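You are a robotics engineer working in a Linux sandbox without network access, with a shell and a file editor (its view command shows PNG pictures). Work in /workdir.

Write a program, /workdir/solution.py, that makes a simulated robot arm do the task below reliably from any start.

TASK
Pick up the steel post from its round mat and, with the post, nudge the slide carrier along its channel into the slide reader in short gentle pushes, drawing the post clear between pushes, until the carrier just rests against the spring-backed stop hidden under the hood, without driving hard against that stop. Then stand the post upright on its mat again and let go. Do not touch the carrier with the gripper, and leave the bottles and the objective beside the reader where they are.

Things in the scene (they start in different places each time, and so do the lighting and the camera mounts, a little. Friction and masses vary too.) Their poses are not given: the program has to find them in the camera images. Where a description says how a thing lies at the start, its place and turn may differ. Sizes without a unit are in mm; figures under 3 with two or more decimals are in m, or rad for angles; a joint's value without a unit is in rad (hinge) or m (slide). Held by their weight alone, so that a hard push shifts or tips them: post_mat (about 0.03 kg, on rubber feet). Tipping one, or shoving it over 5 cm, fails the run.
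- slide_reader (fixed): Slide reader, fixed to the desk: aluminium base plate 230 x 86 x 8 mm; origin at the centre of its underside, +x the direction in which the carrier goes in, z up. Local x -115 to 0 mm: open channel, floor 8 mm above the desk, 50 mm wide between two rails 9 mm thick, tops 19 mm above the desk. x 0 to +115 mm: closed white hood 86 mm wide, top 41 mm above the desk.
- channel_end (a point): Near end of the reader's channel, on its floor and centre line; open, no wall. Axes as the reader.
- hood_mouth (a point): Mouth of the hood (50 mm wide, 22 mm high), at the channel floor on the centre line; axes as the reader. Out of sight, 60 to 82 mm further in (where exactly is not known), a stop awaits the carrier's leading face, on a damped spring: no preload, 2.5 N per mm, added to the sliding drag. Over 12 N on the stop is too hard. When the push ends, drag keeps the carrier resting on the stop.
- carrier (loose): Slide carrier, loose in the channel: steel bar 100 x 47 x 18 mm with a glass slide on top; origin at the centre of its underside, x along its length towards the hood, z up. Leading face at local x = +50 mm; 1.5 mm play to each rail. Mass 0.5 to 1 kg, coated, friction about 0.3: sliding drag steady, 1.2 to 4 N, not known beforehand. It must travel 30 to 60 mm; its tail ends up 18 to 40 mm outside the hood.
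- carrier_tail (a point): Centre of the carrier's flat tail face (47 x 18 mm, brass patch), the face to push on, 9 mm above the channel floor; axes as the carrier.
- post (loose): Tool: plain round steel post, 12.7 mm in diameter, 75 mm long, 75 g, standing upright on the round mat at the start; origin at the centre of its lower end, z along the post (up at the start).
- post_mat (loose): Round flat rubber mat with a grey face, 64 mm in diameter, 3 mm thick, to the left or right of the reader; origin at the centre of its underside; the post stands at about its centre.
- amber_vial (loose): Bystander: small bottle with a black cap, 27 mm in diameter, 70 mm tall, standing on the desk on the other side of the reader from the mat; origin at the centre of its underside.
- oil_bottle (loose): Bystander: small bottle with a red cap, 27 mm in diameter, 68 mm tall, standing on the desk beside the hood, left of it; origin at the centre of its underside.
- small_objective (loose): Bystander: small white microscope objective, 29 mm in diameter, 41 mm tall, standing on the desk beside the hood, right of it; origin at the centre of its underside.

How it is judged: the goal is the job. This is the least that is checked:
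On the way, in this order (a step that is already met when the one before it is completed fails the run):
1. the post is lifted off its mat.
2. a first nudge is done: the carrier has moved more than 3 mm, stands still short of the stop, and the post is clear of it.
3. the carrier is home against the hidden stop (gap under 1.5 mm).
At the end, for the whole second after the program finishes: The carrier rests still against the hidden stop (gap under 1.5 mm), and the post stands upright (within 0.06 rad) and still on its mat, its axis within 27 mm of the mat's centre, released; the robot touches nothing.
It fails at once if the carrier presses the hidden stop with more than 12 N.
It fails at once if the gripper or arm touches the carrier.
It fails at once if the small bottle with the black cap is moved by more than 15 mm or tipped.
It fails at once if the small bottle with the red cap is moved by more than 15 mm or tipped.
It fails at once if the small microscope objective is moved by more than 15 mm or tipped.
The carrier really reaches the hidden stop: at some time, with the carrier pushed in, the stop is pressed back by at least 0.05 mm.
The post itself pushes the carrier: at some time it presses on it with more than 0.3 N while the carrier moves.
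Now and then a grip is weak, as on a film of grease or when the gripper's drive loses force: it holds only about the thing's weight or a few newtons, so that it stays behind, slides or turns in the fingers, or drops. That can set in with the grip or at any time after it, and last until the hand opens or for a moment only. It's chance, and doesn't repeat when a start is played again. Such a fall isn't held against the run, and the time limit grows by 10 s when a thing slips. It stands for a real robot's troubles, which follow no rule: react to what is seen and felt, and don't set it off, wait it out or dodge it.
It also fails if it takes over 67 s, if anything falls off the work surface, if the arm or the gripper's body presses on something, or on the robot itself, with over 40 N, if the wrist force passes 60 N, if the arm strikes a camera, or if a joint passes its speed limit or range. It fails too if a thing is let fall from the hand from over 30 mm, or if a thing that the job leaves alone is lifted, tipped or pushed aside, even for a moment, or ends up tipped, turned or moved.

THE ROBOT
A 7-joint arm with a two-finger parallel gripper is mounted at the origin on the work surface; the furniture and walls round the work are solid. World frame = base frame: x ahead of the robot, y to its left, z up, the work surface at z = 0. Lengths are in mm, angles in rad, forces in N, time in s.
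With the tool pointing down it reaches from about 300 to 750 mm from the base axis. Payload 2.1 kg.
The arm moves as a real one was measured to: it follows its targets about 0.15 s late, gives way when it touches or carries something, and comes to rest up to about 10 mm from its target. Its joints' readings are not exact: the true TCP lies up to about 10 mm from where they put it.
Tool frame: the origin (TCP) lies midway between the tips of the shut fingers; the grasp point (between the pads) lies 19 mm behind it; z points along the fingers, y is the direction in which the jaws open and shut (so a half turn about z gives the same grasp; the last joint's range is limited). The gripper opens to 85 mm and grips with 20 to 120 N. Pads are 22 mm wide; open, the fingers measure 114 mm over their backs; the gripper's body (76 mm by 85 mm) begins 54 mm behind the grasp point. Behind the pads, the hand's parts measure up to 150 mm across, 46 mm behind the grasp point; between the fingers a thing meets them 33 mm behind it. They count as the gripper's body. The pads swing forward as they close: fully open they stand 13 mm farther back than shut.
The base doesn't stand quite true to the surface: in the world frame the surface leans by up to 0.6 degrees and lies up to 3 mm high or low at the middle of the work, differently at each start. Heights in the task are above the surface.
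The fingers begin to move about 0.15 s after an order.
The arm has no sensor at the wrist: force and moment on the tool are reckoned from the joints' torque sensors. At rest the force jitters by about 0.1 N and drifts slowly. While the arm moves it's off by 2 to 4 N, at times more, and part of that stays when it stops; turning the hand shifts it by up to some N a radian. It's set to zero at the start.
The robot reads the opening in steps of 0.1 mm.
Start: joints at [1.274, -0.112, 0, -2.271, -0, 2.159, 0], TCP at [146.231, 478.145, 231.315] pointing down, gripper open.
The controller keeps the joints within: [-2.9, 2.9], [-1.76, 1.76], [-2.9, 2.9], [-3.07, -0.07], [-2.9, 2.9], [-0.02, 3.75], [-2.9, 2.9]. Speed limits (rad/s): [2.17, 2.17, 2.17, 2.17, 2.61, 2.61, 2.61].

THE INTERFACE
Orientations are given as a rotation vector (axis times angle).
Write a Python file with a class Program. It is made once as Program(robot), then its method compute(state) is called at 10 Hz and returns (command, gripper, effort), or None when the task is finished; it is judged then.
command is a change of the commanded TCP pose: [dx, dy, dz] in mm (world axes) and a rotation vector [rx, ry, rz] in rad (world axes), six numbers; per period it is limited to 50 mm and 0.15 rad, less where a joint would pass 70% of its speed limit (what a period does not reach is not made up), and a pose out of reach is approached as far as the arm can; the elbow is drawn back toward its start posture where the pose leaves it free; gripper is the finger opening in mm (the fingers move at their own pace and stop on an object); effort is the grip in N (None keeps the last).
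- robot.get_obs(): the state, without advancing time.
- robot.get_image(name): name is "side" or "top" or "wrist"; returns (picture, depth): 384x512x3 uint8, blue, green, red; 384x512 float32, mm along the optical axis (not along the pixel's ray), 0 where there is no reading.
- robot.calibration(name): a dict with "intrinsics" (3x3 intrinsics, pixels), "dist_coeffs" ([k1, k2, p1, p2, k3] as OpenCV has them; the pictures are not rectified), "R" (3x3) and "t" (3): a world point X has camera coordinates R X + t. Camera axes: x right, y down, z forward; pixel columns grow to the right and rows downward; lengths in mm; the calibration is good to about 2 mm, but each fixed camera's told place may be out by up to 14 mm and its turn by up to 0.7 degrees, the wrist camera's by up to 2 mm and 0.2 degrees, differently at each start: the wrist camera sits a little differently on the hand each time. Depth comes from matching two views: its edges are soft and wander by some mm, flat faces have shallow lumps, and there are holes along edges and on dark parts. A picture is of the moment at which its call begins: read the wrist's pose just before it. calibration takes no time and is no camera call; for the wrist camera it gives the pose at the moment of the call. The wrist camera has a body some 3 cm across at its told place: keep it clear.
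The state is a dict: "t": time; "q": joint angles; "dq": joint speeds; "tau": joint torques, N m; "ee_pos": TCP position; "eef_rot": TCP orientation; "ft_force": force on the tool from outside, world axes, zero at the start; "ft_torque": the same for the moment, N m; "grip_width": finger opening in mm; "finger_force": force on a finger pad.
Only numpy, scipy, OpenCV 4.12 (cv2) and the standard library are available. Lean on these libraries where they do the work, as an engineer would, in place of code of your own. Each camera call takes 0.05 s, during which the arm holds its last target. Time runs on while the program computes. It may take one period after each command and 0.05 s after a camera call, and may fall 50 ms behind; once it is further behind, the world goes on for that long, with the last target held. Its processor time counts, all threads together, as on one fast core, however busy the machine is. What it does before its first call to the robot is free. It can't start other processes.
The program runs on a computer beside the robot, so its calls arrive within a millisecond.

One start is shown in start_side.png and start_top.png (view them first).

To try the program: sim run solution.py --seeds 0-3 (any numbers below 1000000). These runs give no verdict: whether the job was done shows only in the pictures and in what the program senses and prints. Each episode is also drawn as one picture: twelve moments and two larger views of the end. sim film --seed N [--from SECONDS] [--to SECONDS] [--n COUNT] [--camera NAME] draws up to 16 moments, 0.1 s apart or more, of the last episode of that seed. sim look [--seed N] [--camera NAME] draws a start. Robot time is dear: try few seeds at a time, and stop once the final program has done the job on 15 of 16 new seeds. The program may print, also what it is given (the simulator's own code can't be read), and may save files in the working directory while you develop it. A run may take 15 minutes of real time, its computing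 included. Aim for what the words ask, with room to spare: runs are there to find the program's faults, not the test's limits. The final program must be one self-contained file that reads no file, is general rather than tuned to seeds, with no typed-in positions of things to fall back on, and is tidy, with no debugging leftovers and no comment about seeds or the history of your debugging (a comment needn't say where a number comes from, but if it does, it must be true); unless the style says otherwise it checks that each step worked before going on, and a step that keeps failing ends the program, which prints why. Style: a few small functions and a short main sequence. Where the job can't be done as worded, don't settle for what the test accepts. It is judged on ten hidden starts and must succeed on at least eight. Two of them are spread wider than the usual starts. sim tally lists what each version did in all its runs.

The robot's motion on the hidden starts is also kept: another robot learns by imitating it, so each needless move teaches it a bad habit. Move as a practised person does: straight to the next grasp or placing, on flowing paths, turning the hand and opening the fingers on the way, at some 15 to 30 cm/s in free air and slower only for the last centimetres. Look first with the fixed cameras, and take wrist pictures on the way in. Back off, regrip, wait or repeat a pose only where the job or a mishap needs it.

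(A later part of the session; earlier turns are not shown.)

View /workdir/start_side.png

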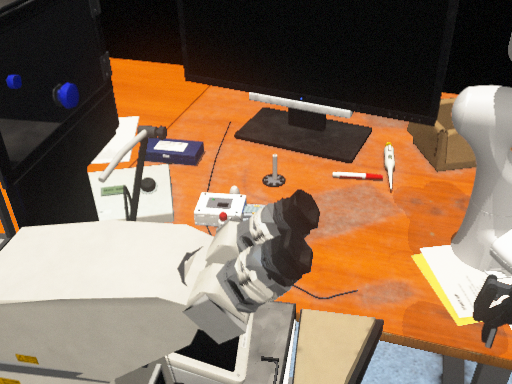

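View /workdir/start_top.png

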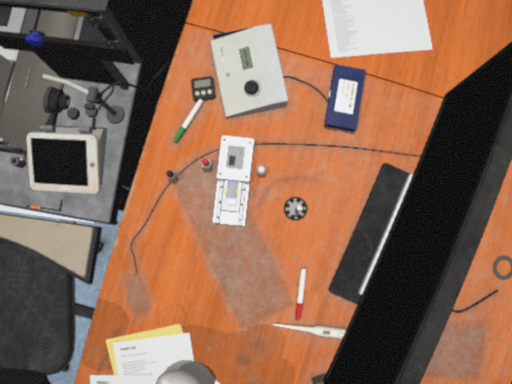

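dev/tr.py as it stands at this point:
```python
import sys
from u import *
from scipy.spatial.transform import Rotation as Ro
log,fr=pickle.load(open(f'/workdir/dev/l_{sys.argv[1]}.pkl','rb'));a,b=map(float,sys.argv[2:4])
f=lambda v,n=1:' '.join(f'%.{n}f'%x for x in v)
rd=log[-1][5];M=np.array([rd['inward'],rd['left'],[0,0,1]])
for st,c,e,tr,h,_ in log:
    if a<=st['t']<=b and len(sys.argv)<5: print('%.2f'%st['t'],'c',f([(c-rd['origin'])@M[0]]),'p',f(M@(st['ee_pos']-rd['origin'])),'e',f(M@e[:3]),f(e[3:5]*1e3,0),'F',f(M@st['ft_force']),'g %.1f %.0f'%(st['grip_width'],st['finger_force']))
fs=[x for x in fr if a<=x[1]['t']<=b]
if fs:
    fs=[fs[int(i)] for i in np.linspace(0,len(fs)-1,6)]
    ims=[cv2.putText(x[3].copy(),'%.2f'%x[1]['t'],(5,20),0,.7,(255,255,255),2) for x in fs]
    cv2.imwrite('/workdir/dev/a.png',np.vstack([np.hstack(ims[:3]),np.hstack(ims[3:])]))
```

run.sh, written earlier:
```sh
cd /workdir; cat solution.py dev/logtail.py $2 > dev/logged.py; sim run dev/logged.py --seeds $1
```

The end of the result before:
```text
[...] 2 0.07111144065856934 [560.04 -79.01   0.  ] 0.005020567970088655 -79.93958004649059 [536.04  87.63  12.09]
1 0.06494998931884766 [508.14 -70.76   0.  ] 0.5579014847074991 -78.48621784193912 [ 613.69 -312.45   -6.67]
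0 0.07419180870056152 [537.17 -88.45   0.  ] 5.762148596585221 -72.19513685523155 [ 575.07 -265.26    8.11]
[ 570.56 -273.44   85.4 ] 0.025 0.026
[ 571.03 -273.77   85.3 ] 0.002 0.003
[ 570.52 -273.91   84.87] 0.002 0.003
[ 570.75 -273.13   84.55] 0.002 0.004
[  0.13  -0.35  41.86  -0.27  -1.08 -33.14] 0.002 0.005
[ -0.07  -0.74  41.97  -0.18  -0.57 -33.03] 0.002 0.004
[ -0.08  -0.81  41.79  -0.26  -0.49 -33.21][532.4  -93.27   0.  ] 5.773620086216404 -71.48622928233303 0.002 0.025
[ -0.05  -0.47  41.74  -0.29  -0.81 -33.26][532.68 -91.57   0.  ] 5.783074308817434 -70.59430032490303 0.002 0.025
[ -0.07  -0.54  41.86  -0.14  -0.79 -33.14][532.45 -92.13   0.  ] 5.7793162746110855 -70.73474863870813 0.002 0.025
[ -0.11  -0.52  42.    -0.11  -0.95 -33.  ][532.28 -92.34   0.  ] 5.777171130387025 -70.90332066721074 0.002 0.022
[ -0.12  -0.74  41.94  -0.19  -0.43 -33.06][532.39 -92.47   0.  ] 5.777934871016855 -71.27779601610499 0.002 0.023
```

```bash
cd /workdir; bash dev/run.sh 0; python3 dev/tr.py 47627 3.5 50
```

```text
seed 0: ran (39.01 s, 0.06 s of it while the program computed)
  peaks (forces smoothed over 0.04 s; joint_speed as a share of its limit): {'wrist_N': 7.28, 'joint_speed': 0.43}
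  printed:
    t 10.0 tail -71.81 front -77.00 y -0.8 z 13.2 F -2.23 [532.2 -93.3] [  0.9  -0.7  41.    0.8  -0.4 -34. ]
    t 11.5 tail -63.21 front -62.30 y 1.5 z 14.0 F 1.19 [532.1 -93.5] [  1.2  -0.3  41.    0.7  -1.  -34. ]
    t 12.3 tail -63.06 front -67.45 y 2.7 z 11.5 F -3.73 [532.2 -93.5] [  1.1  -0.6  40.9   0.9  -0.6 -34.1]
    t 14.3 tail -53.23 front -53.74 y 0.3 z 14.9 F 1.32 [531.8 -93.5] [  1.   -0.2  40.9   0.8  -0.8 -34.1]
    t 15.1 tail -54.02 front -58.15 y 1.3 z 12.4 F -3.53 [531.8 -93.5] [  1.2  -0.9  41.    0.8  -0.3 -34. ]
    t 17.2 tail -47.65 front -45.35 y 0.2 z 15.5 F 0.61 [531.8 -93.7] [  1.    0.2  41.1   0.8  -1.2 -33.9]
    t 18.0 tail -45.24 front -49.02 y 0.1 z 13.1 F -2.65 [531.7 -93.6] [  1.   -0.5  41.1   0.8  -0.6 -33.9]
    t 19.7 tail -40.41 front -39.88 y 0.6 z 15.9 F 1.02 [531.7 -93.9] [  1.1  -0.5  41.    0.8  -0.6 -34. ]
    t 20.5 tail -40.49 front -43.73 y -0.5 z 13.6 F -3.21 [531.6 -93.8] [  1.   -0.5  41.    0.8  -0.5 -34. ]
    t 22.2 tail -35.05 front -35.22 y 1.6 z 16.1 F 1.14 [531.7 -94. ] [  0.7  -0.3  41.    0.9  -0.9 -34. ]
    t 23.0 tail -35.28 front -38.50 y -0.1 z 13.7 F -2.99 [531.4 -93.8] [  0.9  -0.6  41.1   0.7  -0.6 -33.9]
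    t 24.7 tail -30.25 front -30.48 y 1.7 z 16.3 F 0.65 [531.6 -94.1] [  1.   -0.1  41.    0.8  -0.5 -34. ]
    t 25.5 tail -30.57 front -34.02 y 0.3 z 13.9 F -2.96 [531.4 -94. ] [  1.   -0.2  41.    0.8  -1.1 -34. ]
    t 27.2 tail -25.21 front -25.09 y 1.9 z 16.4 F 0.56 [531.6 -94.3] [  1.   -0.6  40.9   0.7  -0.5 -34.1]
    t 28.0 tail -25.88 front -29.48 y 0.4 z 14.1 F -2.92 [531.5 -94.2] [  1.    0.   40.9   0.7  -1.2 -34.1]
    t 29.7 tail -22.42 front -22.56 y 1.7 z 16.2 F 1.30 [531.6 -94.5] [  0.9  -0.3  41.    0.8  -0.5 -34. ]
    t 30.5 tail -22.79 front -25.82 y 0.4 z 14.5 F -3.46 [531.5 -94.4] [  1.2   0.3  41.1   0.7  -1.8 -33.9]
    t 32.8 tail -21.27 front -20.41 y 0.2 z 15.5 F 5.34 [531.8 -94.8] [  1.4  -0.4  41.    0.6  -0.1 -34. ]
    t 33.6 tail -22.03 front -23.11 y -0.4 z 14.2 F -2.97 [531.3 -94.5] [  1.2   0.8  41.    0.6  -1.9 -33.9]
    [[ 574.94958496 -272.98828125    9.75786591]
     [ 574.94958496 -272.98828125   84.75786591]] [ 572.9395752  -274.26138306   10.16414438]
    log 47627
seed 0 drawn, picture: /workdir/pics/film_9_0.png
1 run
3.51 c 85.5 p 61.6 -91.0 185.4 e -1.5 -0.7 1.0 5 6 F 2.3 -13.4 0.3 g 45.0 0
3.61 c 97.5 p 75.5 -100.5 182.3 e -0.1 -0.4 -0.5 2 1 F 2.6 -14.5 -0.8 g 45.0 0
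3.71 c 107.8 p 87.7 -109.2 175.8 e 0.9 0.3 -1.1 0 -5 F 2.6 -14.5 0.2 g 45.0 0
3.81 c 116.1 p 98.4 -116.3 166.2 e 1.4 0.6 -0.6 -0 -11 F 2.8 -15.4 0.4 g 45.0 0
3.91 c 122.1 p 106.5 -121.3 154.8 e 2.3 0.2 0.7 -3 -19 F 2.5 -15.0 0.8 g 45.0 0
4.01 c 125.8 p 112.0 -124.7 143.1 e 3.4 -0.3 1.8 -7 -28 F 1.5 -14.7 1.1 g 45.0 0
4.11 c 127.3 p 114.9 -126.8 132.5 e 4.5 -0.8 2.2 -12 -37 F 1.7 -14.6 0.9 g 45.0 0
4.26 c 128.9 p 118.0 -127.7 120.0 e 2.8 -0.7 1.0 -15 -38 F 2.8 -14.6 0.5 g 45.0 0
4.36 c 130.3 p 119.9 -127.6 115.0 e 1.0 -1.2 -1.0 -14 -33 F 1.7 -14.9 -0.1 g 45.0 0
4.46 c 131.3 p 122.5 -128.2 109.4 e -1.1 -2.3 -1.5 -13 -27 F 2.1 -14.5 0.6 g 45.0 0
4.56 c 131.6 p 124.2 -130.4 101.9 e -2.1 -2.6 -1.4 -10 -20 F 2.3 -14.5 1.2 g 45.0 0
4.66 c 131.3 p 124.8 -133.5 92.2 e -2.0 -2.1 -0.8 -8 -14 F 1.8 -15.3 1.0 g 45.0 0
4.76 c 130.6 p 124.5 -136.0 80.9 e -1.3 -1.1 0.0 -6 -8 F 2.5 -15.3 0.5 g 45.0 0
4.86 c 130.3 p 123.9 -137.1 69.5 e -0.6 -0.2 1.0 -4 -3 F 2.3 -15.9 0.3 g 45.0 0
4.96 c 130.1 p 123.4 -136.8 59.6 e -0.1 -0.5 1.6 -4 1 F 1.7 -15.4 -0.4 g 45.0 0
5.06 c 130.1 p 123.5 -136.0 52.6 e -0.2 -1.3 1.6 -4 6 F 2.3 -15.6 -0.0 g 45.0 0
5.16 c 130.0 p 124.1 -135.3 49.7 e -0.8 -2.0 1.6 -5 10 F 1.7 -16.2 0.1 g 45.0 0
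5.26 c 129.7 p 124.8 -135.0 49.5 e -1.5 -2.3 1.7 -7 13 F 1.7 -16.4 0.5 g 45.0 0
5.36 c 129.3 p 124.8 -135.4 49.2 e -1.5 -1.9 2.0 -6 13 F 1.7 -16.0 0.6 g 45.0 0
5.46 c 128.9 p 124.7 -136.1 49.0 e -1.4 -1.2 2.2 -5 11 F 2.0 -15.9 0.5 g 45.0 0
5.56 c 128.4 p 124.7 -136.6 49.0 e -1.4 -0.6 2.2 -2 10 F 2.1 -15.5 0.2 g 45.0 0
5.66 c 128.0 p 125.1 -137.0 49.1 e -1.8 -0.2 2.0 -0 9 F 2.0 -15.4 -0.1 g 45.0 0
5.76 c 127.5 p 125.6 -137.3 49.4 e -2.3 -0.0 1.8 2 8 F 2.0 -15.3 -0.3 g 45.0 0
5.86 c 126.8 p 125.9 -137.4 49.6 e -2.6 0.2 1.6 3 8 F 1.9 -15.1 -0.5 g 45.0 0
5.96 c 126.0 p 126.1 -137.5 49.7 e -2.9 0.2 1.5 4 8 F 1.9 -15.4 -0.6 g 45.0 0
6.06 c 125.1 p 126.2 -137.4 49.8 e -2.9 0.2 1.4 5 7 F 1.8 -15.2 -0.8 g 45.0 0
6.16 c 124.3 p 126.3 -137.3 50.1 e -3.0 0.0 1.1 5 8 F 1.7 -15.1 -1.2 g 45.0 0
6.26 c 123.4 p 126.5 -137.2 50.6 e -3.2 -0.1 0.6 6 8 F 2.0 -15.3 -1.5 g 45.0 0
6.36 c 122.4 p 126.6 -137.2 50.9 e -3.3 -0.1 0.3 6 9 F 2.0 -15.2 -1.5 g 45.0 0
6.46 c 121.4 p 126.6 -137.2 51.1 e -3.4 -0.1 0.1 5 9 F 2.0 -15.2 -1.5 g 45.0 0
6.56 c 120.4 p 126.6 -137.2 51.1 e -3.3 -0.1 0.1 5 9 F 2.0 -15.3 -1.5 g 45.0 0
6.66 c 120.4 p 126.1 -137.2 51.0 e -2.8 -0.1 0.2 4 7 F 2.2 -15.0 -1.3 g 45.0 0
6.76 c 120.4 p 125.8 -137.1 51.0 e -2.5 -0.1 0.2 3 6 F 2.3 -15.0 -1.4 g 39.0 0
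6.86 c 120.4 p 125.7 -137.1 51.0 e -2.4 -0.2 0.2 3 6 F 2.2 -15.0 -1.5 g 24.3 0
6.96 c 120.4 p 125.6 -137.1 51.1 e -2.3 -0.2 0.1 2 6 F 2.7 -15.1 0.3 g 10.6 79
7.06 c 120.4 p 125.5 -137.0 51.3 e -2.3 -0.2 -0.1 2 6 F 2.2 -15.2 -2.4 g 10.6 78
7.21 c 119.8 p 125.4 -137.0 51.2 e -2.1 -0.2 -0.0 2 5 F 2.4 -15.0 -1.8 g 10.6 78
7.31 c 119.1 p 125.3 -137.1 51.9 e -2.0 -0.2 0.6 1 5 F 2.5 -15.2 -3.1 g 10.6 78
7.41 c 118.6 p 125.1 -137.0 56.0 e -1.8 -0.3 3.2 1 4 F 2.6 -15.4 -4.3 g 10.6 78
7.51 c 118.0 p 125.2 -136.9 66.0 e -1.9 -0.4 4.0 1 5 F 3.0 -14.5 -4.2 g 10.6 78
7.61 c 117.4 p 125.2 -136.6 81.1 e -1.9 -0.6 2.1 1 6 F 3.1 -14.2 -3.7 g 10.6 78
7.76 c 112.4 p 123.8 -136.5 104.6 e -0.5 -0.8 -2.1 -1 6 F 3.3 -14.0 -2.5 g 10.6 78
7.86 c 99.7 p 121.3 -135.2 114.7 e 0.4 -1.0 -2.4 -4 2 F 4.5 -15.2 -2.1 g 10.6 78
7.96 c 81.0 p 115.0 -129.6 120.3 e -3.0 -0.1 -2.8 -9 -3 F 5.2 -16.9 -1.0 g 10.6 78
8.06 c 56.8 p 100.3 -118.7 119.4 e -4.8 0.2 -1.5 -17 -15 F 5.9 -16.1 -0.7 g 10.6 78
8.16 c 29.2 p 76.6 -103.0 116.2 e -2.8 -0.8 1.9 -27 -36 F 5.1 -16.5 -1.9 g 10.6 78
8.26 c 1.1 p 49.6 -83.8 114.6 e -1.0 -2.9 3.5 -30 -50 F 4.3 -16.9 -1.4 g 10.6 78
8.36 c -25.3 p 20.9 -63.6 115.1 e 0.7 -4.9 3.2 -24 -53 F 4.5 -16.7 -1.1 g 10.6 78
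8.46 c -48.9 p -8.5 -44.8 117.0 e 3.0 -5.4 1.5 -15 -50 F 3.9 -15.5 -1.2 g 10.6 78
8.56 c -68.4 p -36.2 -28.9 119.2 e 5.2 -4.0 -0.6 -4 -43 F 2.8 -14.6 -0.9 g 10.6 78
8.66 c -81.4 p -60.0 -16.6 120.9 e 7.0 -1.5 -2.2 5 -34 F 2.6 -15.8 -1.0 g 10.6 78
8.81 c -86.9 p -83.6 -6.0 122.3 e 7.7 3.4 -3.5 15 -18 F 2.5 -14.5 -1.3 g 10.6 78
8.91 c -85.9 p -88.9 -5.2 122.0 e 6.9 6.7 -4.0 17 -7 F 3.3 -14.8 -0.2 g 10.6 78
9.01 c -85.6 p -90.6 -5.6 118.2 e 8.1 7.2 -5.1 18 2 F 2.8 -15.5 0.6 g 10.6 78
9.11 c -85.3 p -92.0 -6.0 112.3 e 9.0 7.5 -7.1 17 9 F 2.5 -16.4 0.7 g 10.6 78
9.21 c -84.9 p -92.9 -6.0 103.3 e 9.3 7.3 -7.8 15 12 F 2.3 -15.9 1.4 g 10.6 78
9.31 c -84.5 p -93.1 -5.5 91.6 e 8.8 6.7 -6.6 11 11 F 2.3 -16.0 1.4 g 10.6 78
9.41 c -83.9 p -92.8 -4.6 79.3 e 7.8 5.7 -4.1 8 8 F 2.4 -15.4 0.2 g 10.6 78
9.51 c -82.9 p -92.6 -3.9 68.2 e 7.2 4.9 -0.9 4 6 F 3.1 -15.4 -0.9 g 10.6 78
9.61 c -81.7 p -92.1 -3.0 60.7 e 6.4 3.9 1.9 2 4 F 2.3 -16.3 -0.6 g 10.6 78
9.71 c -80.5 p -90.2 -1.7 58.1 e 4.4 2.6 3.7 1 4 F 1.9 -17.1 -0.9 g 10.6 78
9.81 c -79.2 p -87.3 0.0 59.2 e 1.4 0.9 2.7 1 8 F 2.2 -17.1 -1.2 g 10.6 78
9.91 c -78.7 p -84.6 1.5 61.0 e -1.2 -0.6 0.9 2 13 F 2.1 -17.0 -0.8 g 10.6 78
10.06 c -76.7 p -82.7 2.7 62.3 e -3.1 -1.8 -0.4 2 17 F 1.7 -17.2 -1.1 g 10.6 78
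10.16 c -74.7 p -81.9 2.8 62.8 e -3.1 -1.8 -0.8 2 18 F 1.6 -16.8 -1.1 g 10.6 78
10.26 c -73.7 p -80.0 2.8 63.3 e -2.2 -1.6 -1.1 3 20 F 1.7 -16.9 -1.1 g 10.6 78
10.36 c -72.7 p -78.6 2.9 63.4 e -2.6 -1.6 -1.1 3 21 F 0.6 -16.8 -0.2 g 10.6 78
10.46 c -71.7 p -78.4 3.0 62.6 e -1.7 -1.7 -0.4 3 20 F 0.2 -16.4 -0.1 g 10.6 78
10.56 c -70.7 p -78.3 3.1 62.1 e -0.8 -1.8 0.2 3 19 F -0.2 -16.4 0.2 g 10.6 78
10.66 c -69.7 p -77.7 3.1 62.0 e -0.5 -1.8 0.3 3 19 F 0.2 -16.3 -0.1 g 10.6 78
10.76 c -68.7 p -76.6 3.1 62.0 e -0.6 -1.8 0.3 3 20 F -0.4 -16.3 0.1 g 10.6 78
10.86 c -67.7 p -75.4 3.1 62.0 e -0.8 -1.8 0.3 3 21 F -0.6 -16.0 0.3 g 10.6 78
10.96 c -66.7 p -74.2 3.2 62.0 e -0.9 -1.9 0.3 3 21 F -0.6 -15.8 -0.2 g 10.6 78
11.06 c -65.7 p -73.1 3.3 62.0 e -1.1 -2.0 0.3 3 22 F -0.6 -15.9 -0.3 g 10.6 78
11.16 c -64.7 p -72.0 3.3 62.0 e -1.2 -2.0 0.3 3 23 F -1.0 -16.1 -0.7 g 10.6 78
11.26 c -64.7 p -70.9 3.4 62.0 e -1.2 -2.1 0.3 4 24 F -1.1 -16.4 -0.7 g 10.6 78
11.36 c -64.7 p -70.2 3.5 62.0 e -1.7 -2.2 0.3 4 24 F -1.4 -16.4 -0.7 g 10.6 78
11.46 c -64.7 p -70.0 3.5 61.9 e -1.8 -2.2 0.4 4 24 F -1.2 -16.4 -0.7 g 10.6 78
11.61 c -66.4 p -70.0 3.5 61.9 e -1.8 -2.2 0.4 4 24 F -1.3 -16.5 -0.8 g 10.6 78
11.71 c -70.2 p -70.0 3.6 61.9 e -2.4 -2.3 0.4 4 24 F -0.5 -16.6 -1.2 g 10.6 78
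11.81 c -74.0 p -70.2 4.1 61.9 e -5.4 -2.8 0.4 4 24 F 1.2 -16.6 -1.3 g 10.6 78
11.91 c -75.7 p -71.4 4.9 61.3 e -8.3 -3.6 0.9 4 22 F 2.8 -16.3 -1.0 g 10.6 78
12.01 c -75.7 p -73.8 5.2 60.1 e -8.7 -3.9 2.2 3 19 F 3.7 -16.1 -1.4 g 10.6 78
12.11 c -75.7 p -75.1 5.2 59.4 e -7.8 -3.9 2.9 3 17 F 3.8 -15.9 -1.1 g 10.6 78
12.21 c -75.7 p -75.1 5.0 59.3 e -7.8 -3.7 3.0 3 17 F 3.8 -15.8 -1.2 g 10.6 78
12.36 c -73.7 p -74.9 4.7 59.3 e -7.9 -3.4 3.0 3 17 F 3.4 -15.5 -1.1 g 10.6 78
12.46 c -71.7 p -74.7 4.2 59.3 e -7.2 -3.2 3.2 3 17 F 3.1 -15.2 -1.2 g 10.6 78
12.56 c -70.7 p -74.1 3.1 59.4 e -5.2 -3.0 4.0 4 17 F 2.8 -14.7 -1.5 g 10.6 78
12.66 c -69.7 p -72.8 2.5 60.0 e -5.4 -2.5 3.5 4 19 F 2.5 -14.5 -1.7 g 10.6 78
12.76 c -68.7 p -71.7 2.4 60.6 e -5.5 -2.5 2.9 5 20 F 2.0 -14.5 -1.8 g 10.6 78
12.86 c -67.7 p -70.8 2.6 61.1 e -5.3 -2.6 2.4 5 22 F 2.1 -14.6 -2.0 g 10.6 78
12.96 c -66.7 p -70.1 2.6 61.6 e -5.1 -2.6 1.9 5 23 F 1.1 -14.7 -2.0 g 10.6 78
13.06 c -65.7 p -70.1 2.6 61.6 e -4.1 -2.6 1.9 5 23 F 1.1 -14.7 -2.1 g 10.6 78
13.16 c -64.7 p -70.0 2.5 61.6 e -3.2 -2.6 1.9 5 23 F 0.5 -14.5 -2.2 g 10.6 78
13.26 c -63.7 p -69.9 2.5 61.7 e -2.3 -2.6 1.9 5 23 F 0.3 -14.7 -2.5 g 10.6 78
13.36 c -62.7 p -69.3 2.3 61.9 e -1.8 -2.4 1.6 5 24 F -0.0 -15.0 -2.3 g 10.6 78
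13.46 c -61.7 p -68.4 2.1 62.4 e -1.7 -2.1 1.1 6 25 F -0.6 -15.0 -2.3 g 10.6 78
13.56 c -60.7 p -67.5 1.9 62.7 e -1.7 -2.0 0.8 6 25 F -0.8 -15.0 -2.2 g 10.6 78
13.66 c -59.7 p -66.5 1.9 62.8 e -1.6 -2.0 0.7 6 25 F -0.6 -15.4 -2.1 g 10.6 78
13.76 c -58.7 p -65.5 1.9 62.8 e -1.6 -2.0 0.7 6 25 F -0.5 -15.2 -2.1 g 10.6 78
13.86 c -57.7 p -64.5 1.9 62.8 e -1.6 -2.0 0.7 6 25 F -0.7 -15.2 -1.6 g 10.6 78
13.96 c -56.7 p -63.5 1.9 62.8 e -1.6 -2.0 0.7 6 25 F -1.3 -15.3 -1.5 g 10.6 78
14.06 c -56.7 p -62.5 1.9 62.8 e -1.6 -2.0 0.7 6 25 F -1.3 -15.0 -1.4 g 10.6 78
14.16 c -56.7 p -61.8 2.0 62.8 e -2.0 -2.1 0.8 6 25 F -1.3 -15.1 -1.1 g 10.6 78
14.26 c -56.7 p -61.7 2.0 62.8 e -2.1 -2.1 0.8 6 25 F -1.4 -15.2 -1.1 g 10.6 78
14.41 c -58.5 p -61.7 2.0 62.8 e -2.1 -2.1 0.8 6 25 F -1.3 -15.2 -1.1 g 10.6 78
14.51 c -62.2 p -61.7 2.0 62.8 e -2.7 -2.1 0.8 6 25 F -0.8 -15.5 -1.1 g 10.6 78
14.61 c -66.0 p -61.9 2.4 62.7 e -5.8 -2.5 0.8 6 25 F 0.8 -15.7 -1.2 g 10.6 78
14.71 c -67.7 p -63.0 3.1 62.3 e -8.7 -3.2 1.3 6 23 F 1.8 -15.6 -1.2 g 10.6 78
14.81 c -67.7 p -65.2 3.4 61.1 e -9.3 -3.5 2.5 6 20 F 2.8 -15.3 -0.7 g 10.6 78
14.91 c -67.7 p -66.5 3.4 60.4 e -8.4 -3.5 3.2 5 18 F 3.4 -15.5 -0.9 g 10.6 78
15.01 c -67.7 p -66.5 3.4 60.3 e -8.3 -3.5 3.2 5 18 F 3.5 -15.4 -0.8 g 10.6 78
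15.16 c -65.7 p -66.5 3.4 60.3 e -8.3 -3.5 3.2 5 18 F 3.4 -15.5 -0.8 g 10.6 78
15.26 c -63.7 p -66.4 3.0 60.3 e -7.6 -3.3 3.4 5 18 F 3.3 -15.3 -0.6 g 10.6 78
15.36 c -62.7 p -65.9 2.3 60.4 e -5.4 -2.9 3.8 6 18 F 2.9 -15.2 -1.1 g 10.6 78
15.46 c -61.7 p -64.7 1.8 61.0 e -5.4 -2.6 3.3 6 20 F 2.2 -15.2 -1.6 g 10.6 78
15.56 c -60.7 p -63.7 1.9 61.6 e -5.5 -2.6 2.7 6 21 F 1.9 -15.7 -1.9 g 10.6 78
15.66 c -59.7 p -62.8 2.0 62.1 e -5.4 -2.7 2.2 7 23 F 2.1 -15.3 -2.3 g 10.6 78
15.76 c -58.7 p -62.0 2.0 62.6 e -5.2 -2.8 1.7 7 24 F 2.1 -15.0 -2.3 g 10.6 78
15.86 c -57.7 p -61.8 2.0 62.7 e -4.4 -2.8 1.6 7 25 F 0.6 -15.0 -2.4 g 10.6 78
15.96 c -56.7 p -61.7 2.0 62.7 e -3.4 -2.7 1.6 7 25 F 0.4 -14.9 -2.5 g 10.6 78
16.06 c -55.7 p -61.7 2.0 62.8 e -2.5 -2.7 1.5 7 25 F 0.0 -14.7 -2.8 g 10.6 78
16.16 c -54.7 p -61.5 1.9 62.9 e -1.7 -2.6 1.4 7 24 F -0.2 -14.8 -2.9 g 10.6 78
16.26 c -53.7 p -60.7 1.7 63.3 e -1.5 -2.5 1.0 7 25 F -0.3 -14.9 -2.5 g 10.6 78
16.36 c -52.7 p -59.7 1.6 63.5 e -1.5 -2.3 0.8 7 25 F -0.7 -15.2 -2.3 g 10.6 78
16.46 c -51.7 p -58.7 1.5 63.6 e -1.5 -2.3 0.8 8 25 F -0.6 -15.2 -2.1 g 10.6 78
16.56 c -50.7 p -57.7 1.6 63.6 e -1.5 -2.3 0.8 8 25 F -0.6 -15.0 -2.2 g 10.6 78
16.66 c -49.7 p -56.7 1.6 63.6 e -1.5 -2.4 0.8 8 25 F -0.9 -14.9 -2.1 g 10.6 78
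16.76 c -48.7 p -55.7 1.6 63.6 e -1.5 -2.4 0.7 8 25 F -1.2 -14.9 -2.3 g 10.6 78
16.86 c -47.7 p -54.7 1.7 63.6 e -1.4 -2.5 0.7 8 25 F -1.0 -14.9 -2.2 g 10.6 78
16.96 c -47.7 p -53.8 1.7 63.6 e -1.4 -2.5 0.7 8 25 F -0.6 -15.4 -2.2 g 10.6 78
17.06 c -47.7 p -53.1 1.8 63.5 e -1.7 -2.5 0.8 8 25 F -0.6 -15.2 -1.6 g 10.6 78
17.16 c -47.7 p -52.9 1.8 63.5 e -1.9 -2.6 0.8 8 24 F -0.7 -15.3 -1.5 g 10.6 78
17.31 c -49.5 p -52.9 1.8 63.5 e -1.9 -2.6 0.8 8 24 F -0.6 -15.3 -1.6 g 10.6 78
17.41 c -53.2 p -53.0 1.8 63.5 e -2.5 -2.5 0.8 8 24 F -0.2 -15.3 -1.6 g 10.6 78
17.51 c -57.0 p -53.1 1.7 63.5 e -5.6 -2.5 0.8 8 24 F 0.8 -15.4 -1.5 g 10.6 78
17.61 c -58.7 p -53.9 1.6 62.9 e -8.8 -2.4 1.4 8 23 F 1.8 -15.3 -1.8 g 10.6 78
17.71 c -58.7 p -55.8 1.6 61.8 e -9.7 -2.4 2.5 7 19 F 2.5 -15.4 -1.7 g 10.6 78
17.81 c -58.7 p -57.0 1.7 61.2 e -8.8 -2.5 3.2 7 18 F 2.4 -15.2 -1.5 g 10.6 78
17.91 c -58.7 p -57.1 1.8 61.1 e -8.7 -2.5 3.2 7 17 F 2.6 -15.2 -1.4 g 10.6 78
18.06 c -56.7 p -57.1 1.8 61.1 e -8.7 -2.5 3.2 7 17 F 2.7 -15.2 -1.4 g 10.6 78
18.16 c -54.7 p -57.1 1.8 61.1 e -7.8 -2.5 3.3 7 17 F 2.7 -15.1 -1.3 g 10.6 78
18.26 c -53.7 p -57.0 1.8 61.2 e -5.3 -2.6 3.5 7 18 F 2.4 -15.3 -1.4 g 10.6 78
18.36 c -52.7 p -56.2 2.1 61.7 e -5.0 -2.9 3.0 7 19 F 2.3 -15.6 -1.9 g 10.6 78
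18.46 c -51.7 p -55.2 2.3 62.4 e -5.0 -3.1 2.4 8 21 F 2.1 -15.7 -1.8 g 10.6 78
18.56 c -50.7 p -54.2 2.3 62.9 e -4.9 -3.1 1.8 8 22 F 1.7 -15.7 -1.7 g 10.6 78
18.66 c -49.7 p -53.4 2.2 63.4 e -4.8 -3.0 1.3 8 24 F 1.4 -15.4 -2.2 g 10.6 78
18.76 c -48.7 p -53.0 2.2 63.6 e -4.2 -3.0 1.1 8 24 F -0.0 -15.3 -2.3 g 10.6 78
18.86 c -47.7 p -53.0 2.2 63.6 e -3.2 -3.0 1.1 8 24 F -0.0 -15.3 -2.3 g 10.6 78
18.96 c -46.7 p -52.9 2.2 63.7 e -2.3 -3.0 1.1 8 25 F -0.4 -15.4 -2.5 g 10.6 78
19.06 c -45.7 p -52.8 2.2 63.7 e -1.4 -3.0 1.0 8 24 F -0.4 -15.4 -2.6 g 10.6 78
19.16 c -44.7 p -52.1 2.1 63.8 e -1.1 -2.9 0.9 8 24 F -0.7 -15.2 -2.5 g 10.6 78
19.26 c -43.7 p -51.0 2.0 63.9 e -1.2 -2.9 0.8 9 25 F -0.8 -15.0 -2.4 g 10.6 78
19.36 c -42.7 p -49.9 2.0 63.9 e -1.3 -2.8 0.8 9 25 F -1.2 -15.6 -2.6 g 10.6 78
19.46 c -42.7 p -48.9 2.1 63.9 e -1.3 -2.9 0.8 9 25 F -1.0 -15.3 -2.3 g 10.6 78
19.56 c -42.7 p -48.2 2.1 63.9 e -1.6 -2.9 0.9 9 25 F -0.9 -15.0 -1.8 g 10.6 78
19.66 c -42.7 p -48.1 2.1 63.9 e -1.7 -3.0 0.9 9 24 F -1.1 -14.9 -1.8 g 10.6 78
19.81 c -44.5 p -48.1 2.1 63.9 e -1.7 -3.0 0.9 9 24 F -0.9 -14.9 -1.8 g 10.6 78
19.91 c -48.2 p -48.1 2.1 63.9 e -2.4 -2.9 0.9 9 24 F -0.6 -14.9 -1.8 g 10.6 78
20.01 c -52.0 p -48.2 2.1 63.8 e -5.5 -2.9 0.9 9 24 F 0.2 -14.7 -1.5 g 10.6 78
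20.11 c -53.7 p -49.0 1.8 63.3 e -8.7 -2.6 1.4 9 22 F 1.7 -14.5 -1.2 g 10.6 78
20.21 c -53.7 p -50.6 1.2 62.2 e -9.9 -2.1 2.5 8 19 F 2.4 -14.4 -1.1 g 10.6 78
20.31 c -53.7 p -51.7 1.0 61.5 e -9.1 -1.9 3.2 8 18 F 2.9 -14.6 -1.2 g 10.6 78
20.41 c -53.7 p -51.8 1.1 61.5 e -9.0 -1.9 3.3 8 17 F 3.1 -14.7 -1.1 g 10.6 78
20.56 c -51.7 p -51.8 1.1 61.5 e -9.0 -1.9 3.3 8 17 F 3.3 -14.7 -1.1 g 10.6 78
20.66 c -49.7 p -51.8 1.1 61.5 e -8.2 -1.9 3.3 8 17 F 3.2 -14.7 -1.1 g 10.6 78
20.76 c -48.7 p -51.7 1.1 61.6 e -5.6 -1.7 3.3 8 18 F 3.0 -14.8 -1.1 g 10.6 78
20.86 c -47.7 p -50.9 1.4 62.1 e -5.3 -2.0 2.9 8 19 F 2.6 -15.2 -1.3 g 10.6 78
20.96 c -46.7 p -50.0 1.8 62.7 e -5.2 -2.4 2.2 8 21 F 2.1 -15.2 -1.9 g 10.6 78
21.06 c -45.7 p -49.2 2.1 63.2 e -5.0 -2.7 1.7 9 22 F 1.6 -15.5 -2.0 g 10.6 78
21.16 c -44.7 p -48.5 2.4 63.7 e -4.7 -2.9 1.2 9 24 F 1.5 -15.5 -2.1 g 10.6 78
21.26 c -43.7 p -48.2 2.5 63.9 e -4.0 -3.1 1.0 9 24 F 0.2 -15.6 -1.9 g 10.6 78
21.36 c -42.7 p -48.1 2.5 64.0 e -3.0 -3.1 1.0 9 24 F 0.0 -15.4 -1.9 g 10.6 78
21.46 c -41.7 p -48.1 2.5 64.0 e -2.1 -3.0 0.9 9 24 F -0.5 -15.3 -2.3 g 10.6 78
21.56 c -40.7 p -48.0 2.5 64.0 e -1.2 -3.1 0.9 9 24 F -0.7 -15.3 -2.4 g 10.6 78
21.66 c -39.7 p -47.3 2.5 64.1 e -0.9 -3.1 0.9 9 24 F -0.8 -15.1 -2.5 g 10.6 78
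21.76 c -38.7 p -46.2 2.5 64.1 e -1.0 -3.1 0.8 9 24 F -0.8 -14.7 -2.2 g 10.6 78
21.86 c -37.7 p -45.0 2.5 64.1 e -1.1 -3.1 0.8 9 25 F -0.8 -14.8 -2.0 g 10.6 78
21.96 c -37.7 p -44.0 2.6 64.1 e -1.2 -3.1 0.8 10 25 F -1.0 -14.7 -1.8 g 10.6 78
22.06 c -37.7 p -43.3 2.6 64.1 e -1.5 -3.2 0.9 10 24 F -1.2 -14.8 -1.2 g 10.6 78
22.16 c -37.7 p -43.2 2.7 64.1 e -1.6 -3.2 0.8 10 24 F -1.2 -14.9 -1.4 g 10.6 78
22.31 c -39.5 p -43.2 2.6 64.1 e -1.6 -3.2 0.8 10 24 F -1.2 -14.9 -1.4 g 10.6 78
22.41 c -43.2 p -43.2 2.6 64.1 e -2.3 -3.2 0.9 10 24 F -0.8 -14.8 -1.3 g 10.6 78
22.51 c -47.0 p -43.3 2.6 64.0 e -5.4 -3.2 0.9 9 24 F 0.0 -14.6 -1.0 g 10.6 78
22.61 c -48.7 p -44.1 2.3 63.5 e -8.6 -2.9 1.4 9 22 F 1.5 -14.8 -1.0 g 10.6 78
22.71 c -48.7 p -45.7 1.7 62.4 e -9.8 -2.3 2.5 9 19 F 2.8 -14.7 -1.3 g 10.6 78
22.81 c -48.7 p -46.7 1.3 61.7 e -9.1 -1.9 3.2 9 17 F 2.9 -14.2 -1.1 g 10.6 78
22.91 c -48.7 p -46.8 1.3 61.7 e -9.0 -1.9 3.3 9 17 F 3.0 -14.1 -0.9 g 10.6 78
23.06 c -46.7 p -46.8 1.3 61.7 e -9.0 -1.9 3.3 9 17 F 3.0 -14.3 -0.9 g 10.6 78
23.16 c -44.7 p -46.8 1.3 61.7 e -8.2 -1.9 3.3 9 17 F 3.0 -14.3 -0.8 g 10.6 78
23.26 c -43.7 p -46.7 1.3 61.7 e -5.6 -1.9 3.3 9 18 F 2.7 -14.3 -1.0 g 10.6 78
23.36 c -42.7 p -45.9 1.6 62.2 e -5.2 -2.1 2.9 9 19 F 2.4 -14.5 -1.4 g 10.6 78
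23.46 c -41.7 p -45.1 1.9 62.8 e -5.1 -2.5 2.3 9 21 F 2.0 -14.5 -1.5 g 10.6 78
23.56 c -40.7 p -44.2 2.2 63.4 e -4.9 -2.8 1.7 9 22 F 1.9 -14.7 -1.8 g 10.6 78
23.66 c -39.7 p -43.5 2.5 63.9 e -4.7 -3.0 1.2 9 23 F 1.7 -15.4 -2.0 g 10.6 78
23.76 c -38.7 p -43.3 2.6 64.1 e -3.9 -3.1 1.0 10 24 F 0.5 -15.6 -1.9 g 10.6 78
23.86 c -37.7 p -43.2 2.6 64.1 e -2.9 -3.1 1.0 10 24 F 0.4 -15.6 -2.2 g 10.6 78
23.96 c -36.7 p -43.2 2.6 64.1 e -2.0 -3.2 1.0 10 24 F -0.1 -15.5 -2.3 g 10.6 78
24.06 c -35.7 p -43.1 2.6 64.1 e -1.1 -3.2 1.0 10 24 F -0.3 -15.5 -2.5 g 10.6 78
24.16 c -34.7 p -42.4 2.7 64.2 e -0.8 -3.2 0.9 10 24 F -0.2 -15.4 -2.3 g 10.6 78
24.26 c -33.7 p -41.3 2.8 64.3 e -0.9 -3.3 0.8 10 24 F -0.0 -15.2 -2.2 g 10.6 78
24.36 c -32.7 p -40.1 2.8 64.3 e -1.0 -3.3 0.8 10 24 F 0.1 -15.5 -1.7 g 10.6 78
24.46 c -32.7 p -39.1 2.9 64.3 e -1.1 -3.4 0.8 10 24 F -0.2 -15.8 -1.6 g 10.6 78
24.56 c -32.7 p -38.4 2.9 64.3 e -1.4 -3.4 0.8 10 24 F -0.6 -15.5 -1.2 g 10.6 78
24.66 c -32.7 p -38.3 2.9 64.3 e -1.5 -3.5 0.8 10 24 F -0.7 -15.4 -1.1 g 10.6 78
24.81 c -34.5 p -38.3 2.9 64.3 e -1.5 -3.5 0.8 10 24 F -0.6 -15.5 -1.2 g 10.6 78
24.91 c -38.2 p -38.3 2.9 64.2 e -2.2 -3.4 0.8 10 24 F -0.4 -15.5 -1.1 g 10.6 78
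25.01 c -42.0 p -38.4 2.9 64.2 e -5.3 -3.4 0.9 10 24 F 0.6 -15.3 -0.9 g 10.6 78
25.11 c -43.7 p -39.2 2.6 63.7 e -8.5 -3.1 1.4 10 22 F 2.1 -15.0 -0.9 g 10.6 78
25.21 c -43.7 p -40.8 2.0 62.5 e -9.7 -2.5 2.5 9 19 F 2.5 -15.0 -1.0 g 10.6 78
25.31 c -43.7 p -41.8 1.6 61.9 e -9.0 -2.1 3.2 9 17 F 2.9 -15.0 -0.7 g 10.6 78
25.41 c -43.7 p -41.9 1.6 61.8 e -9.0 -2.1 3.3 9 17 F 3.0 -14.8 -0.8 g 10.6 78
25.56 c -41.7 p -41.9 1.6 61.8 e -9.0 -2.1 3.3 9 17 F 2.9 -14.9 -0.7 g 10.6 78
25.66 c -39.7 p -41.9 1.6 61.8 e -8.1 -2.2 3.3 9 17 F 3.0 -14.9 -0.7 g 10.6 78
25.76 c -38.7 p -41.8 1.6 61.9 e -5.4 -2.3 3.3 9 17 F 2.9 -15.0 -0.6 g 10.6 78
25.86 c -37.7 p -41.2 1.9 62.3 e -5.0 -2.5 2.8 9 18 F 2.2 -15.2 -1.0 g 10.6 78
25.96 c -36.7 p -40.3 2.2 62.9 e -4.9 -2.9 2.2 10 20 F 2.3 -15.6 -1.1 g 10.6 78
26.06 c -35.7 p -39.5 2.5 63.5 e -4.7 -3.2 1.7 10 22 F 1.9 -15.5 -0.8 g 10.6 78
26.16 c -34.7 p -38.7 2.8 64.0 e -4.4 -3.4 1.2 10 23 F 1.9 -15.8 -1.3 g 10.6 78
26.26 c -33.7 p -38.4 2.9 64.2 e -3.8 -3.6 0.9 10 24 F 0.7 -15.9 -1.4 g 10.6 78
26.36 c -32.7 p -38.3 2.9 64.2 e -2.8 -3.6 0.9 10 24 F 0.5 -16.0 -1.6 g 10.6 78
26.46 c -31.7 p -38.3 2.9 64.3 e -1.9 -3.6 0.9 10 24 F -0.0 -16.0 -1.7 g 10.6 78
26.56 c -30.7 p -38.2 2.9 64.3 e -1.0 -3.6 0.9 10 24 F -0.4 -15.9 -1.7 g 10.6 78
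26.66 c -29.7 p -37.5 2.9 64.3 e -0.7 -3.6 0.8 10 24 F -0.5 -16.0 -1.9 g 10.6 78
26.76 c -28.7 p -36.4 2.9 64.3 e -0.8 -3.6 0.8 10 24 F -0.3 -16.1 -1.9 g 10.6 78
26.86 c -27.7 p -35.2 2.9 64.3 e -0.9 -3.6 0.8 11 24 F -0.5 -16.4 -1.7 g 10.6 78
26.96 c -27.7 p -34.2 2.9 64.3 e -1.0 -3.6 0.8 11 24 F -0.7 -16.2 -1.6 g 10.6 78
27.06 c -27.7 p -33.5 2.9 64.3 e -1.4 -3.6 0.8 11 24 F -0.5 -16.0 -1.4 g 10.6 78
27.16 c -27.7 p -33.3 2.9 64.3 e -1.5 -3.6 0.8 11 24 F -0.5 -16.0 -1.5 g 10.6 78
27.31 c -29.5 p -33.3 2.9 64.3 e -1.5 -3.6 0.8 11 24 F -0.4 -16.0 -1.5 g 10.6 78
27.41 c -33.2 p -33.4 2.9 64.3 e -2.1 -3.6 0.8 11 24 F -0.1 -15.9 -1.4 g 10.6 78
27.51 c -37.0 p -33.5 2.9 64.2 e -5.2 -3.5 0.9 11 24 F 0.7 -15.7 -1.1 g 10.6 78
27.61 c -38.7 p -34.2 2.6 63.7 e -8.5 -3.3 1.4 10 22 F 2.0 -15.6 -1.0 g 10.6 78
27.71 c -38.7 p -35.8 2.0 62.6 e -9.7 -2.6 2.5 10 19 F 2.7 -15.6 -0.9 g 10.6 78
27.81 c -38.7 p -36.8 1.6 61.9 e -9.0 -2.3 3.2 10 17 F 2.9 -15.9 -0.9 g 10.6 78
27.91 c -38.7 p -36.9 1.6 61.9 e -8.9 -2.3 3.3 10 17 F 2.9 -15.7 -0.8 g 10.6 78
28.06 c -36.7 p -36.9 1.6 61.9 e -8.9 -2.3 3.3 10 17 F 2.9 -15.7 -0.9 g 10.6 78
28.16 c -34.7 p -36.9 1.6 61.9 e -8.0 -2.3 3.3 10 17 F 2.9 -15.8 -0.8 g 10.6 78
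28.26 c -33.7 p -36.8 1.6 61.9 e -5.4 -2.5 3.2 10 17 F 2.7 -15.7 -0.9 g 10.6 78
28.36 c -32.7 p -36.3 1.8 62.3 e -4.9 -2.7 2.8 10 18 F 2.6 -15.8 -1.0 g 10.6 78
28.46 c -31.7 p -35.4 2.1 62.9 e -4.8 -3.0 2.2 10 20 F 2.2 -15.7 -1.6 g 10.6 78
28.56 c -30.7 p -34.6 2.4 63.5 e -4.6 -3.3 1.7 10 21 F 2.3 -16.1 -1.7 g 10.6 78
28.66 c -29.7 p -33.8 2.7 64.0 e -4.3 -3.6 1.1 10 23 F 2.3 -15.6 -1.9 g 10.6 78
28.76 c -28.7 p -33.4 2.9 64.3 e -3.8 -3.8 0.8 11 24 F 1.0 -15.4 -2.0 g 10.6 78
28.86 c -27.7 p -33.4 2.9 64.3 e -2.8 -3.7 0.8 11 24 F 0.8 -15.3 -2.0 g 10.6 78
28.96 c -26.7 p -33.3 2.8 64.3 e -1.9 -3.7 0.8 11 24 F 0.3 -15.3 -2.2 g 10.6 78
29.06 c -25.7 p -33.2 2.9 64.3 e -1.0 -3.7 0.8 11 24 F -0.0 -15.3 -2.3 g 10.6 78
29.16 c -24.7 p -32.4 2.8 64.3 e -0.7 -3.7 0.8 11 24 F 0.1 -15.6 -2.0 g 10.6 78
29.26 c -23.7 p -31.3 2.7 64.3 e -0.8 -3.6 0.8 11 24 F -0.1 -15.4 -2.2 g 10.6 78
29.36 c -22.7 p -30.5 2.6 64.3 e -0.6 -3.5 0.8 11 23 F -1.0 -15.3 -1.2 g 10.6 78
29.46 c -22.7 p -30.3 2.6 64.3 e 0.2 -3.5 0.8 10 21 F -1.2 -15.3 -1.5 g 10.6 78
29.56 c -22.7 p -30.3 2.6 64.3 e 0.4 -3.5 0.8 10 20 F -1.4 -15.4 -1.4 g 10.6 78
29.66 c -22.7 p -30.2 2.6 64.4 e 0.4 -3.5 0.8 10 20 F -1.3 -15.4 -1.4 g 10.6 78
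29.81 c -24.5 p -30.2 2.6 64.4 e 0.4 -3.5 0.8 10 20 F -1.3 -15.3 -1.4 g 10.6 78
29.91 c -28.2 p -30.3 2.6 64.3 e -0.2 -3.4 0.8 10 20 F -1.0 -15.3 -1.5 g 10.6 78
30.01 c -32.0 p -30.4 2.5 64.3 e -3.3 -3.4 0.8 10 19 F 0.1 -15.1 -1.4 g 10.6 78
30.11 c -33.7 p -30.9 2.4 63.9 e -6.9 -3.2 1.2 10 18 F 2.2 -15.4 -1.5 g 10.6 78
30.21 c -33.7 p -31.9 2.0 63.2 e -8.6 -2.9 1.9 10 17 F 2.8 -15.1 -1.2 g 10.6 78
30.31 c -33.7 p -32.7 1.7 62.6 e -8.1 -2.5 2.5 10 15 F 3.2 -14.9 -1.0 g 10.6 78
30.41 c -33.7 p -32.8 1.6 62.6 e -8.0 -2.5 2.5 9 15 F 3.4 -14.8 -0.9 g 10.6 78
30.56 c -31.7 p -32.8 1.6 62.6 e -8.0 -2.5 2.5 9 15 F 3.4 -14.8 -0.9 g 10.6 78
30.66 c -29.7 p -32.8 1.6 62.6 e -7.1 -2.6 2.5 9 15 F 3.5 -14.8 -0.9 g 10.6 78
30.76 c -28.7 p -32.8 1.6 62.6 e -4.4 -2.7 2.3 10 15 F 3.4 -14.8 -0.9 g 10.6 78
30.86 c -27.7 p -32.4 1.8 62.9 e -3.8 -2.9 2.0 10 16 F 3.2 -14.9 -0.9 g 10.6 78
30.96 c -26.7 p -31.6 2.1 63.4 e -3.6 -3.2 1.4 10 17 F 2.6 -15.4 -1.1 g 10.6 78
31.06 c -25.7 p -30.8 2.4 64.0 e -3.4 -3.4 0.8 10 19 F 2.6 -15.5 -1.5 g 10.6 78
31.16 c -24.7 p -30.4 2.4 64.2 e -2.7 -3.5 0.6 10 19 F 1.2 -15.4 -1.3 g 10.6 78
31.26 c -23.7 p -30.4 2.4 64.2 e -1.8 -3.5 0.6 10 19 F 1.1 -15.3 -1.5 g 10.6 78
31.36 c -22.7 p -30.3 2.4 64.2 e -0.8 -3.5 0.6 10 19 F 0.5 -15.2 -1.6 g 10.6 78
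31.46 c -21.7 p -30.2 2.4 64.2 e 0.1 -3.5 0.6 10 19 F -0.5 -15.3 -0.8 g 10.6 78
31.56 c -20.7 p -30.1 2.4 64.3 e 0.9 -3.5 0.6 10 19 F -0.9 -15.3 -0.9 g 10.6 78
31.66 c -19.7 p -29.8 2.3 64.3 e 1.6 -3.4 0.6 10 18 F -1.4 -15.3 -0.6 g 10.6 78
31.76 c -18.7 p -29.5 2.2 64.3 e 2.3 -3.3 0.6 10 17 F -2.0 -15.2 -0.3 g 10.6 78
31.86 c -17.7 p -29.2 2.1 64.3 e 3.0 -3.2 0.5 9 15 F -2.2 -15.2 -0.1 g 10.6 78
31.96 c -16.7 p -28.9 2.1 64.3 e 3.7 -3.1 0.6 9 13 F -2.6 -15.1 0.0 g 10.6 78
32.06 c -15.7 p -28.6 2.0 64.2 e 4.5 -3.1 0.7 9 12 F -3.1 -15.0 0.3 g 10.6 78
32.16 c -14.7 p -28.3 1.9 64.0 e 5.2 -3.0 0.8 8 10 F -3.5 -15.1 0.5 g 10.6 78
32.26 c -13.7 p -28.1 1.8 64.0 e 5.9 -2.9 0.9 8 8 F -4.0 -15.1 0.7 g 10.6 78
32.36 c -12.7 p -27.8 1.8 63.9 e 6.6 -2.8 1.0 7 7 F -4.6 -15.0 0.9 g 10.6 78
32.46 c -11.7 p -27.5 1.7 63.8 e 7.3 -2.8 1.0 7 5 F -5.0 -14.9 0.7 g 10.6 78
32.56 c -11.7 p -27.2 1.6 63.7 e 8.1 -2.7 1.1 6 3 F -5.3 -15.1 1.0 g 10.6 78
32.66 c -11.7 p -27.1 1.6 63.6 e 8.3 -2.7 1.2 6 2 F -5.1 -15.3 1.0 g 10.6 78
32.76 c -11.7 p -27.1 1.6 63.5 e 8.3 -2.7 1.3 6 1 F -5.3 -15.3 1.4 g 10.6 78
32.91 c -14.1 p -27.1 1.6 63.5 e 8.3 -2.7 1.3 6 1 F -5.2 -15.2 1.2 g 10.6 78
33.01 c -19.2 p -27.2 1.6 63.5 e 7.4 -2.7 1.3 6 1 F -4.8 -15.2 1.2 g 10.6 78
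33.11 c -24.4 p -27.4 1.5 63.3 e 3.4 -2.6 1.5 6 1 F -2.0 -14.9 0.7 g 10.6 78
33.21 c -26.7 p -28.2 1.2 62.8 e -1.4 -2.3 2.0 6 -1 F 0.9 -15.1 0.4 g 10.6 78
33.31 c -26.7 p -29.0 0.9 62.3 e -4.4 -2.0 2.6 5 -2 F 2.7 -14.9 -0.1 g 10.6 78
33.41 c -26.7 p -29.1 0.9 62.2 e -4.7 -2.0 2.6 5 -3 F 3.0 -14.8 -0.0 g 10.6 78
33.51 c -26.7 p -29.1 0.9 62.2 e -4.7 -2.0 2.6 5 -3 F 2.9 -14.8 0.0 g 10.6 78
33.66 c -28.1 p -29.1 0.9 62.2 e -4.7 -2.0 2.6 5 -3 F 2.9 -14.9 -0.1 g 10.6 78
33.76 c -29.5 p -29.0 0.9 62.4 e -4.8 -2.0 3.8 5 -2 F 2.2 -14.9 -1.0 g 10.6 78
33.86 c -30.9 p -28.7 1.0 65.0 e -5.1 -2.1 8.7 6 2 F -0.4 -15.3 -2.8 g 10.6 78
33.96 c -32.3 p -28.6 1.1 73.4 e -5.2 -2.2 11.9 6 5 F -0.3 -16.1 -4.3 g 10.6 78
34.06 c -33.7 p -25.1 2.3 90.0 e -8.7 -3.3 8.6 9 22 F 3.2 -15.2 -2.9 g 10.6 78
34.21 c -30.8 p -25.6 2.1 116.1 e -8.2 -3.2 0.3 9 30 F 2.5 -15.0 -1.7 g 10.6 78
34.31 c -20.4 p -27.2 -0.5 125.5 e -5.0 -2.0 -2.5 8 27 F 2.3 -13.4 -1.8 g 10.6 78
34.41 c -4.3 p -24.3 -8.7 129.6 e 1.2 -1.7 -6.0 7 23 F 2.0 -12.5 -1.8 g 10.6 78
34.51 c 17.4 p -14.5 -24.7 132.3 e 7.0 0.9 -8.9 8 20 F 0.4 -13.4 0.2 g 10.6 78
34.61 c 42.3 p 2.6 -45.3 133.9 e 9.9 4.2 -10.9 9 19 F 0.4 -13.2 -0.6 g 10.6 78
34.71 c 67.0 p 25.1 -67.0 133.6 e 10.1 6.4 -10.9 10 16 F 0.1 -13.8 0.2 g 10.6 78
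34.81 c 89.6 p 49.8 -87.8 131.3 e 8.9 6.8 -9.0 10 11 F 1.9 -14.8 0.1 g 10.6 78
34.91 c 108.2 p 73.6 -106.3 127.7 e 7.3 6.1 -5.8 9 4 F 2.1 -15.0 -1.1 g 10.6 78
35.01 c 121.2 p 94.7 -121.5 123.9 e 5.6 4.6 -2.3 7 -3 F 1.8 -14.4 -1.9 g 10.6 78
35.16 c 126.7 p 116.6 -135.7 118.5 e 2.8 2.2 2.7 1 -13 F 2.6 -15.4 -2.1 g 10.6 78
35.26 c 127.5 p 123.0 -137.7 115.5 e 0.0 1.2 4.9 -3 -18 F 1.8 -15.8 -0.9 g 10.6 78
35.36 c 127.5 p 125.6 -136.6 112.4 e -2.6 0.1 3.8 -6 -21 F 2.2 -15.9 -0.1 g 10.6 78
35.46 c 126.6 p 124.2 -135.0 107.8 e -1.3 -1.5 1.2 -11 -29 F 2.6 -16.2 -0.1 g 10.6 78
35.56 c 126.2 p 121.8 -134.3 101.6 e 1.1 -2.2 -1.8 -17 -39 F 3.2 -16.1 0.6 g 10.6 78
35.66 c 126.4 p 120.4 -134.6 92.6 e 2.4 -1.9 -3.0 -20 -41 F 3.4 -15.4 0.2 g 10.6 78
35.76 c 127.1 p 119.8 -135.5 81.3 e 2.9 -1.0 -2.1 -18 -37 F 2.5 -15.9 0.4 g 10.6 78
35.86 c 128.0 p 119.9 -136.1 69.7 e 2.8 -0.3 -0.2 -15 -30 F 1.1 -16.5 0.4 g 10.6 78
35.96 c 128.8 p 120.7 -136.3 60.2 e 2.0 -0.2 1.4 -10 -22 F 1.8 -15.9 1.0 g 10.6 78
36.06 c 129.4 p 122.0 -136.1 54.0 e 0.6 -0.3 2.1 -6 -13 F 2.3 -15.4 1.2 g 10.6 78
36.16 c 129.4 p 123.4 -135.9 51.9 e -0.8 -0.5 2.3 -2 -4 F 1.8 -15.2 1.6 g 10.6 78
36.26 c 129.4 p 124.6 -135.8 51.9 e -2.0 -0.6 1.5 -1 1 F 2.0 -15.1 1.1 g 10.6 78
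36.36 c 129.4 p 124.8 -135.7 51.7 e -2.2 -0.7 0.5 -1 3 F 1.9 -15.0 0.9 g 10.6 78
36.46 c 129.4 p 124.4 -135.6 51.1 e -1.8 -0.8 -0.1 -2 3 F 1.9 -15.1 1.5 g 10.6 78
36.56 c 129.4 p 124.4 -135.6 51.0 e -1.8 -0.8 -1.2 -3 4 F 1.1 -15.2 4.4 g 10.6 79
36.66 c 129.4 p 124.4 -135.6 50.9 e -1.8 -0.8 -2.3 -4 5 F 0.8 -15.5 4.9 g 10.6 79
36.76 c 129.4 p 124.3 -135.5 50.7 e -1.7 -0.9 -2.5 -4 5 F 2.1 -15.3 1.7 g 16.4 0
36.86 c 129.4 p 124.0 -135.0 49.7 e -1.4 -1.4 -1.5 -5 6 F 2.6 -15.1 1.9 g 31.3 0
36.96 c 129.4 p 123.9 -134.7 49.4 e -1.3 -1.7 -1.2 -6 7 F 2.8 -15.0 1.9 g 44.6 0
37.06 c 129.0 p 124.0 -134.6 49.4 e -1.4 -1.9 -1.2 -6 7 F 2.8 -15.1 1.5 g 45.0 0
37.16 c 128.6 p 124.2 -134.7 49.5 e -1.6 -1.7 0.2 -6 8 F 2.6 -15.0 1.5 g 45.0 0
37.26 c 128.1 p 126.0 -134.7 51.6 e -3.4 -1.7 5.9 -5 12 F 2.4 -15.6 -0.9 g 45.0 0
37.36 c 127.1 p 130.9 -134.3 60.4 e -8.3 -2.2 9.5 1 26 F 2.9 -15.7 -2.5 g 45.0 0
37.46 c 125.4 p 134.5 -133.6 75.8 e -11.9 -2.8 8.9 5 37 F 4.1 -15.6 -1.7 g 45.0 0
37.56 c 123.7 p 134.0 -132.9 94.2 e -11.4 -3.5 4.9 3 38 F 3.4 -15.4 -1.8 g 45.0 0
37.66 c 122.0 p 131.3 -132.8 110.7 e -8.7 -3.7 0.2 0 33 F 3.2 -16.2 -0.8 g 45.0 0
```

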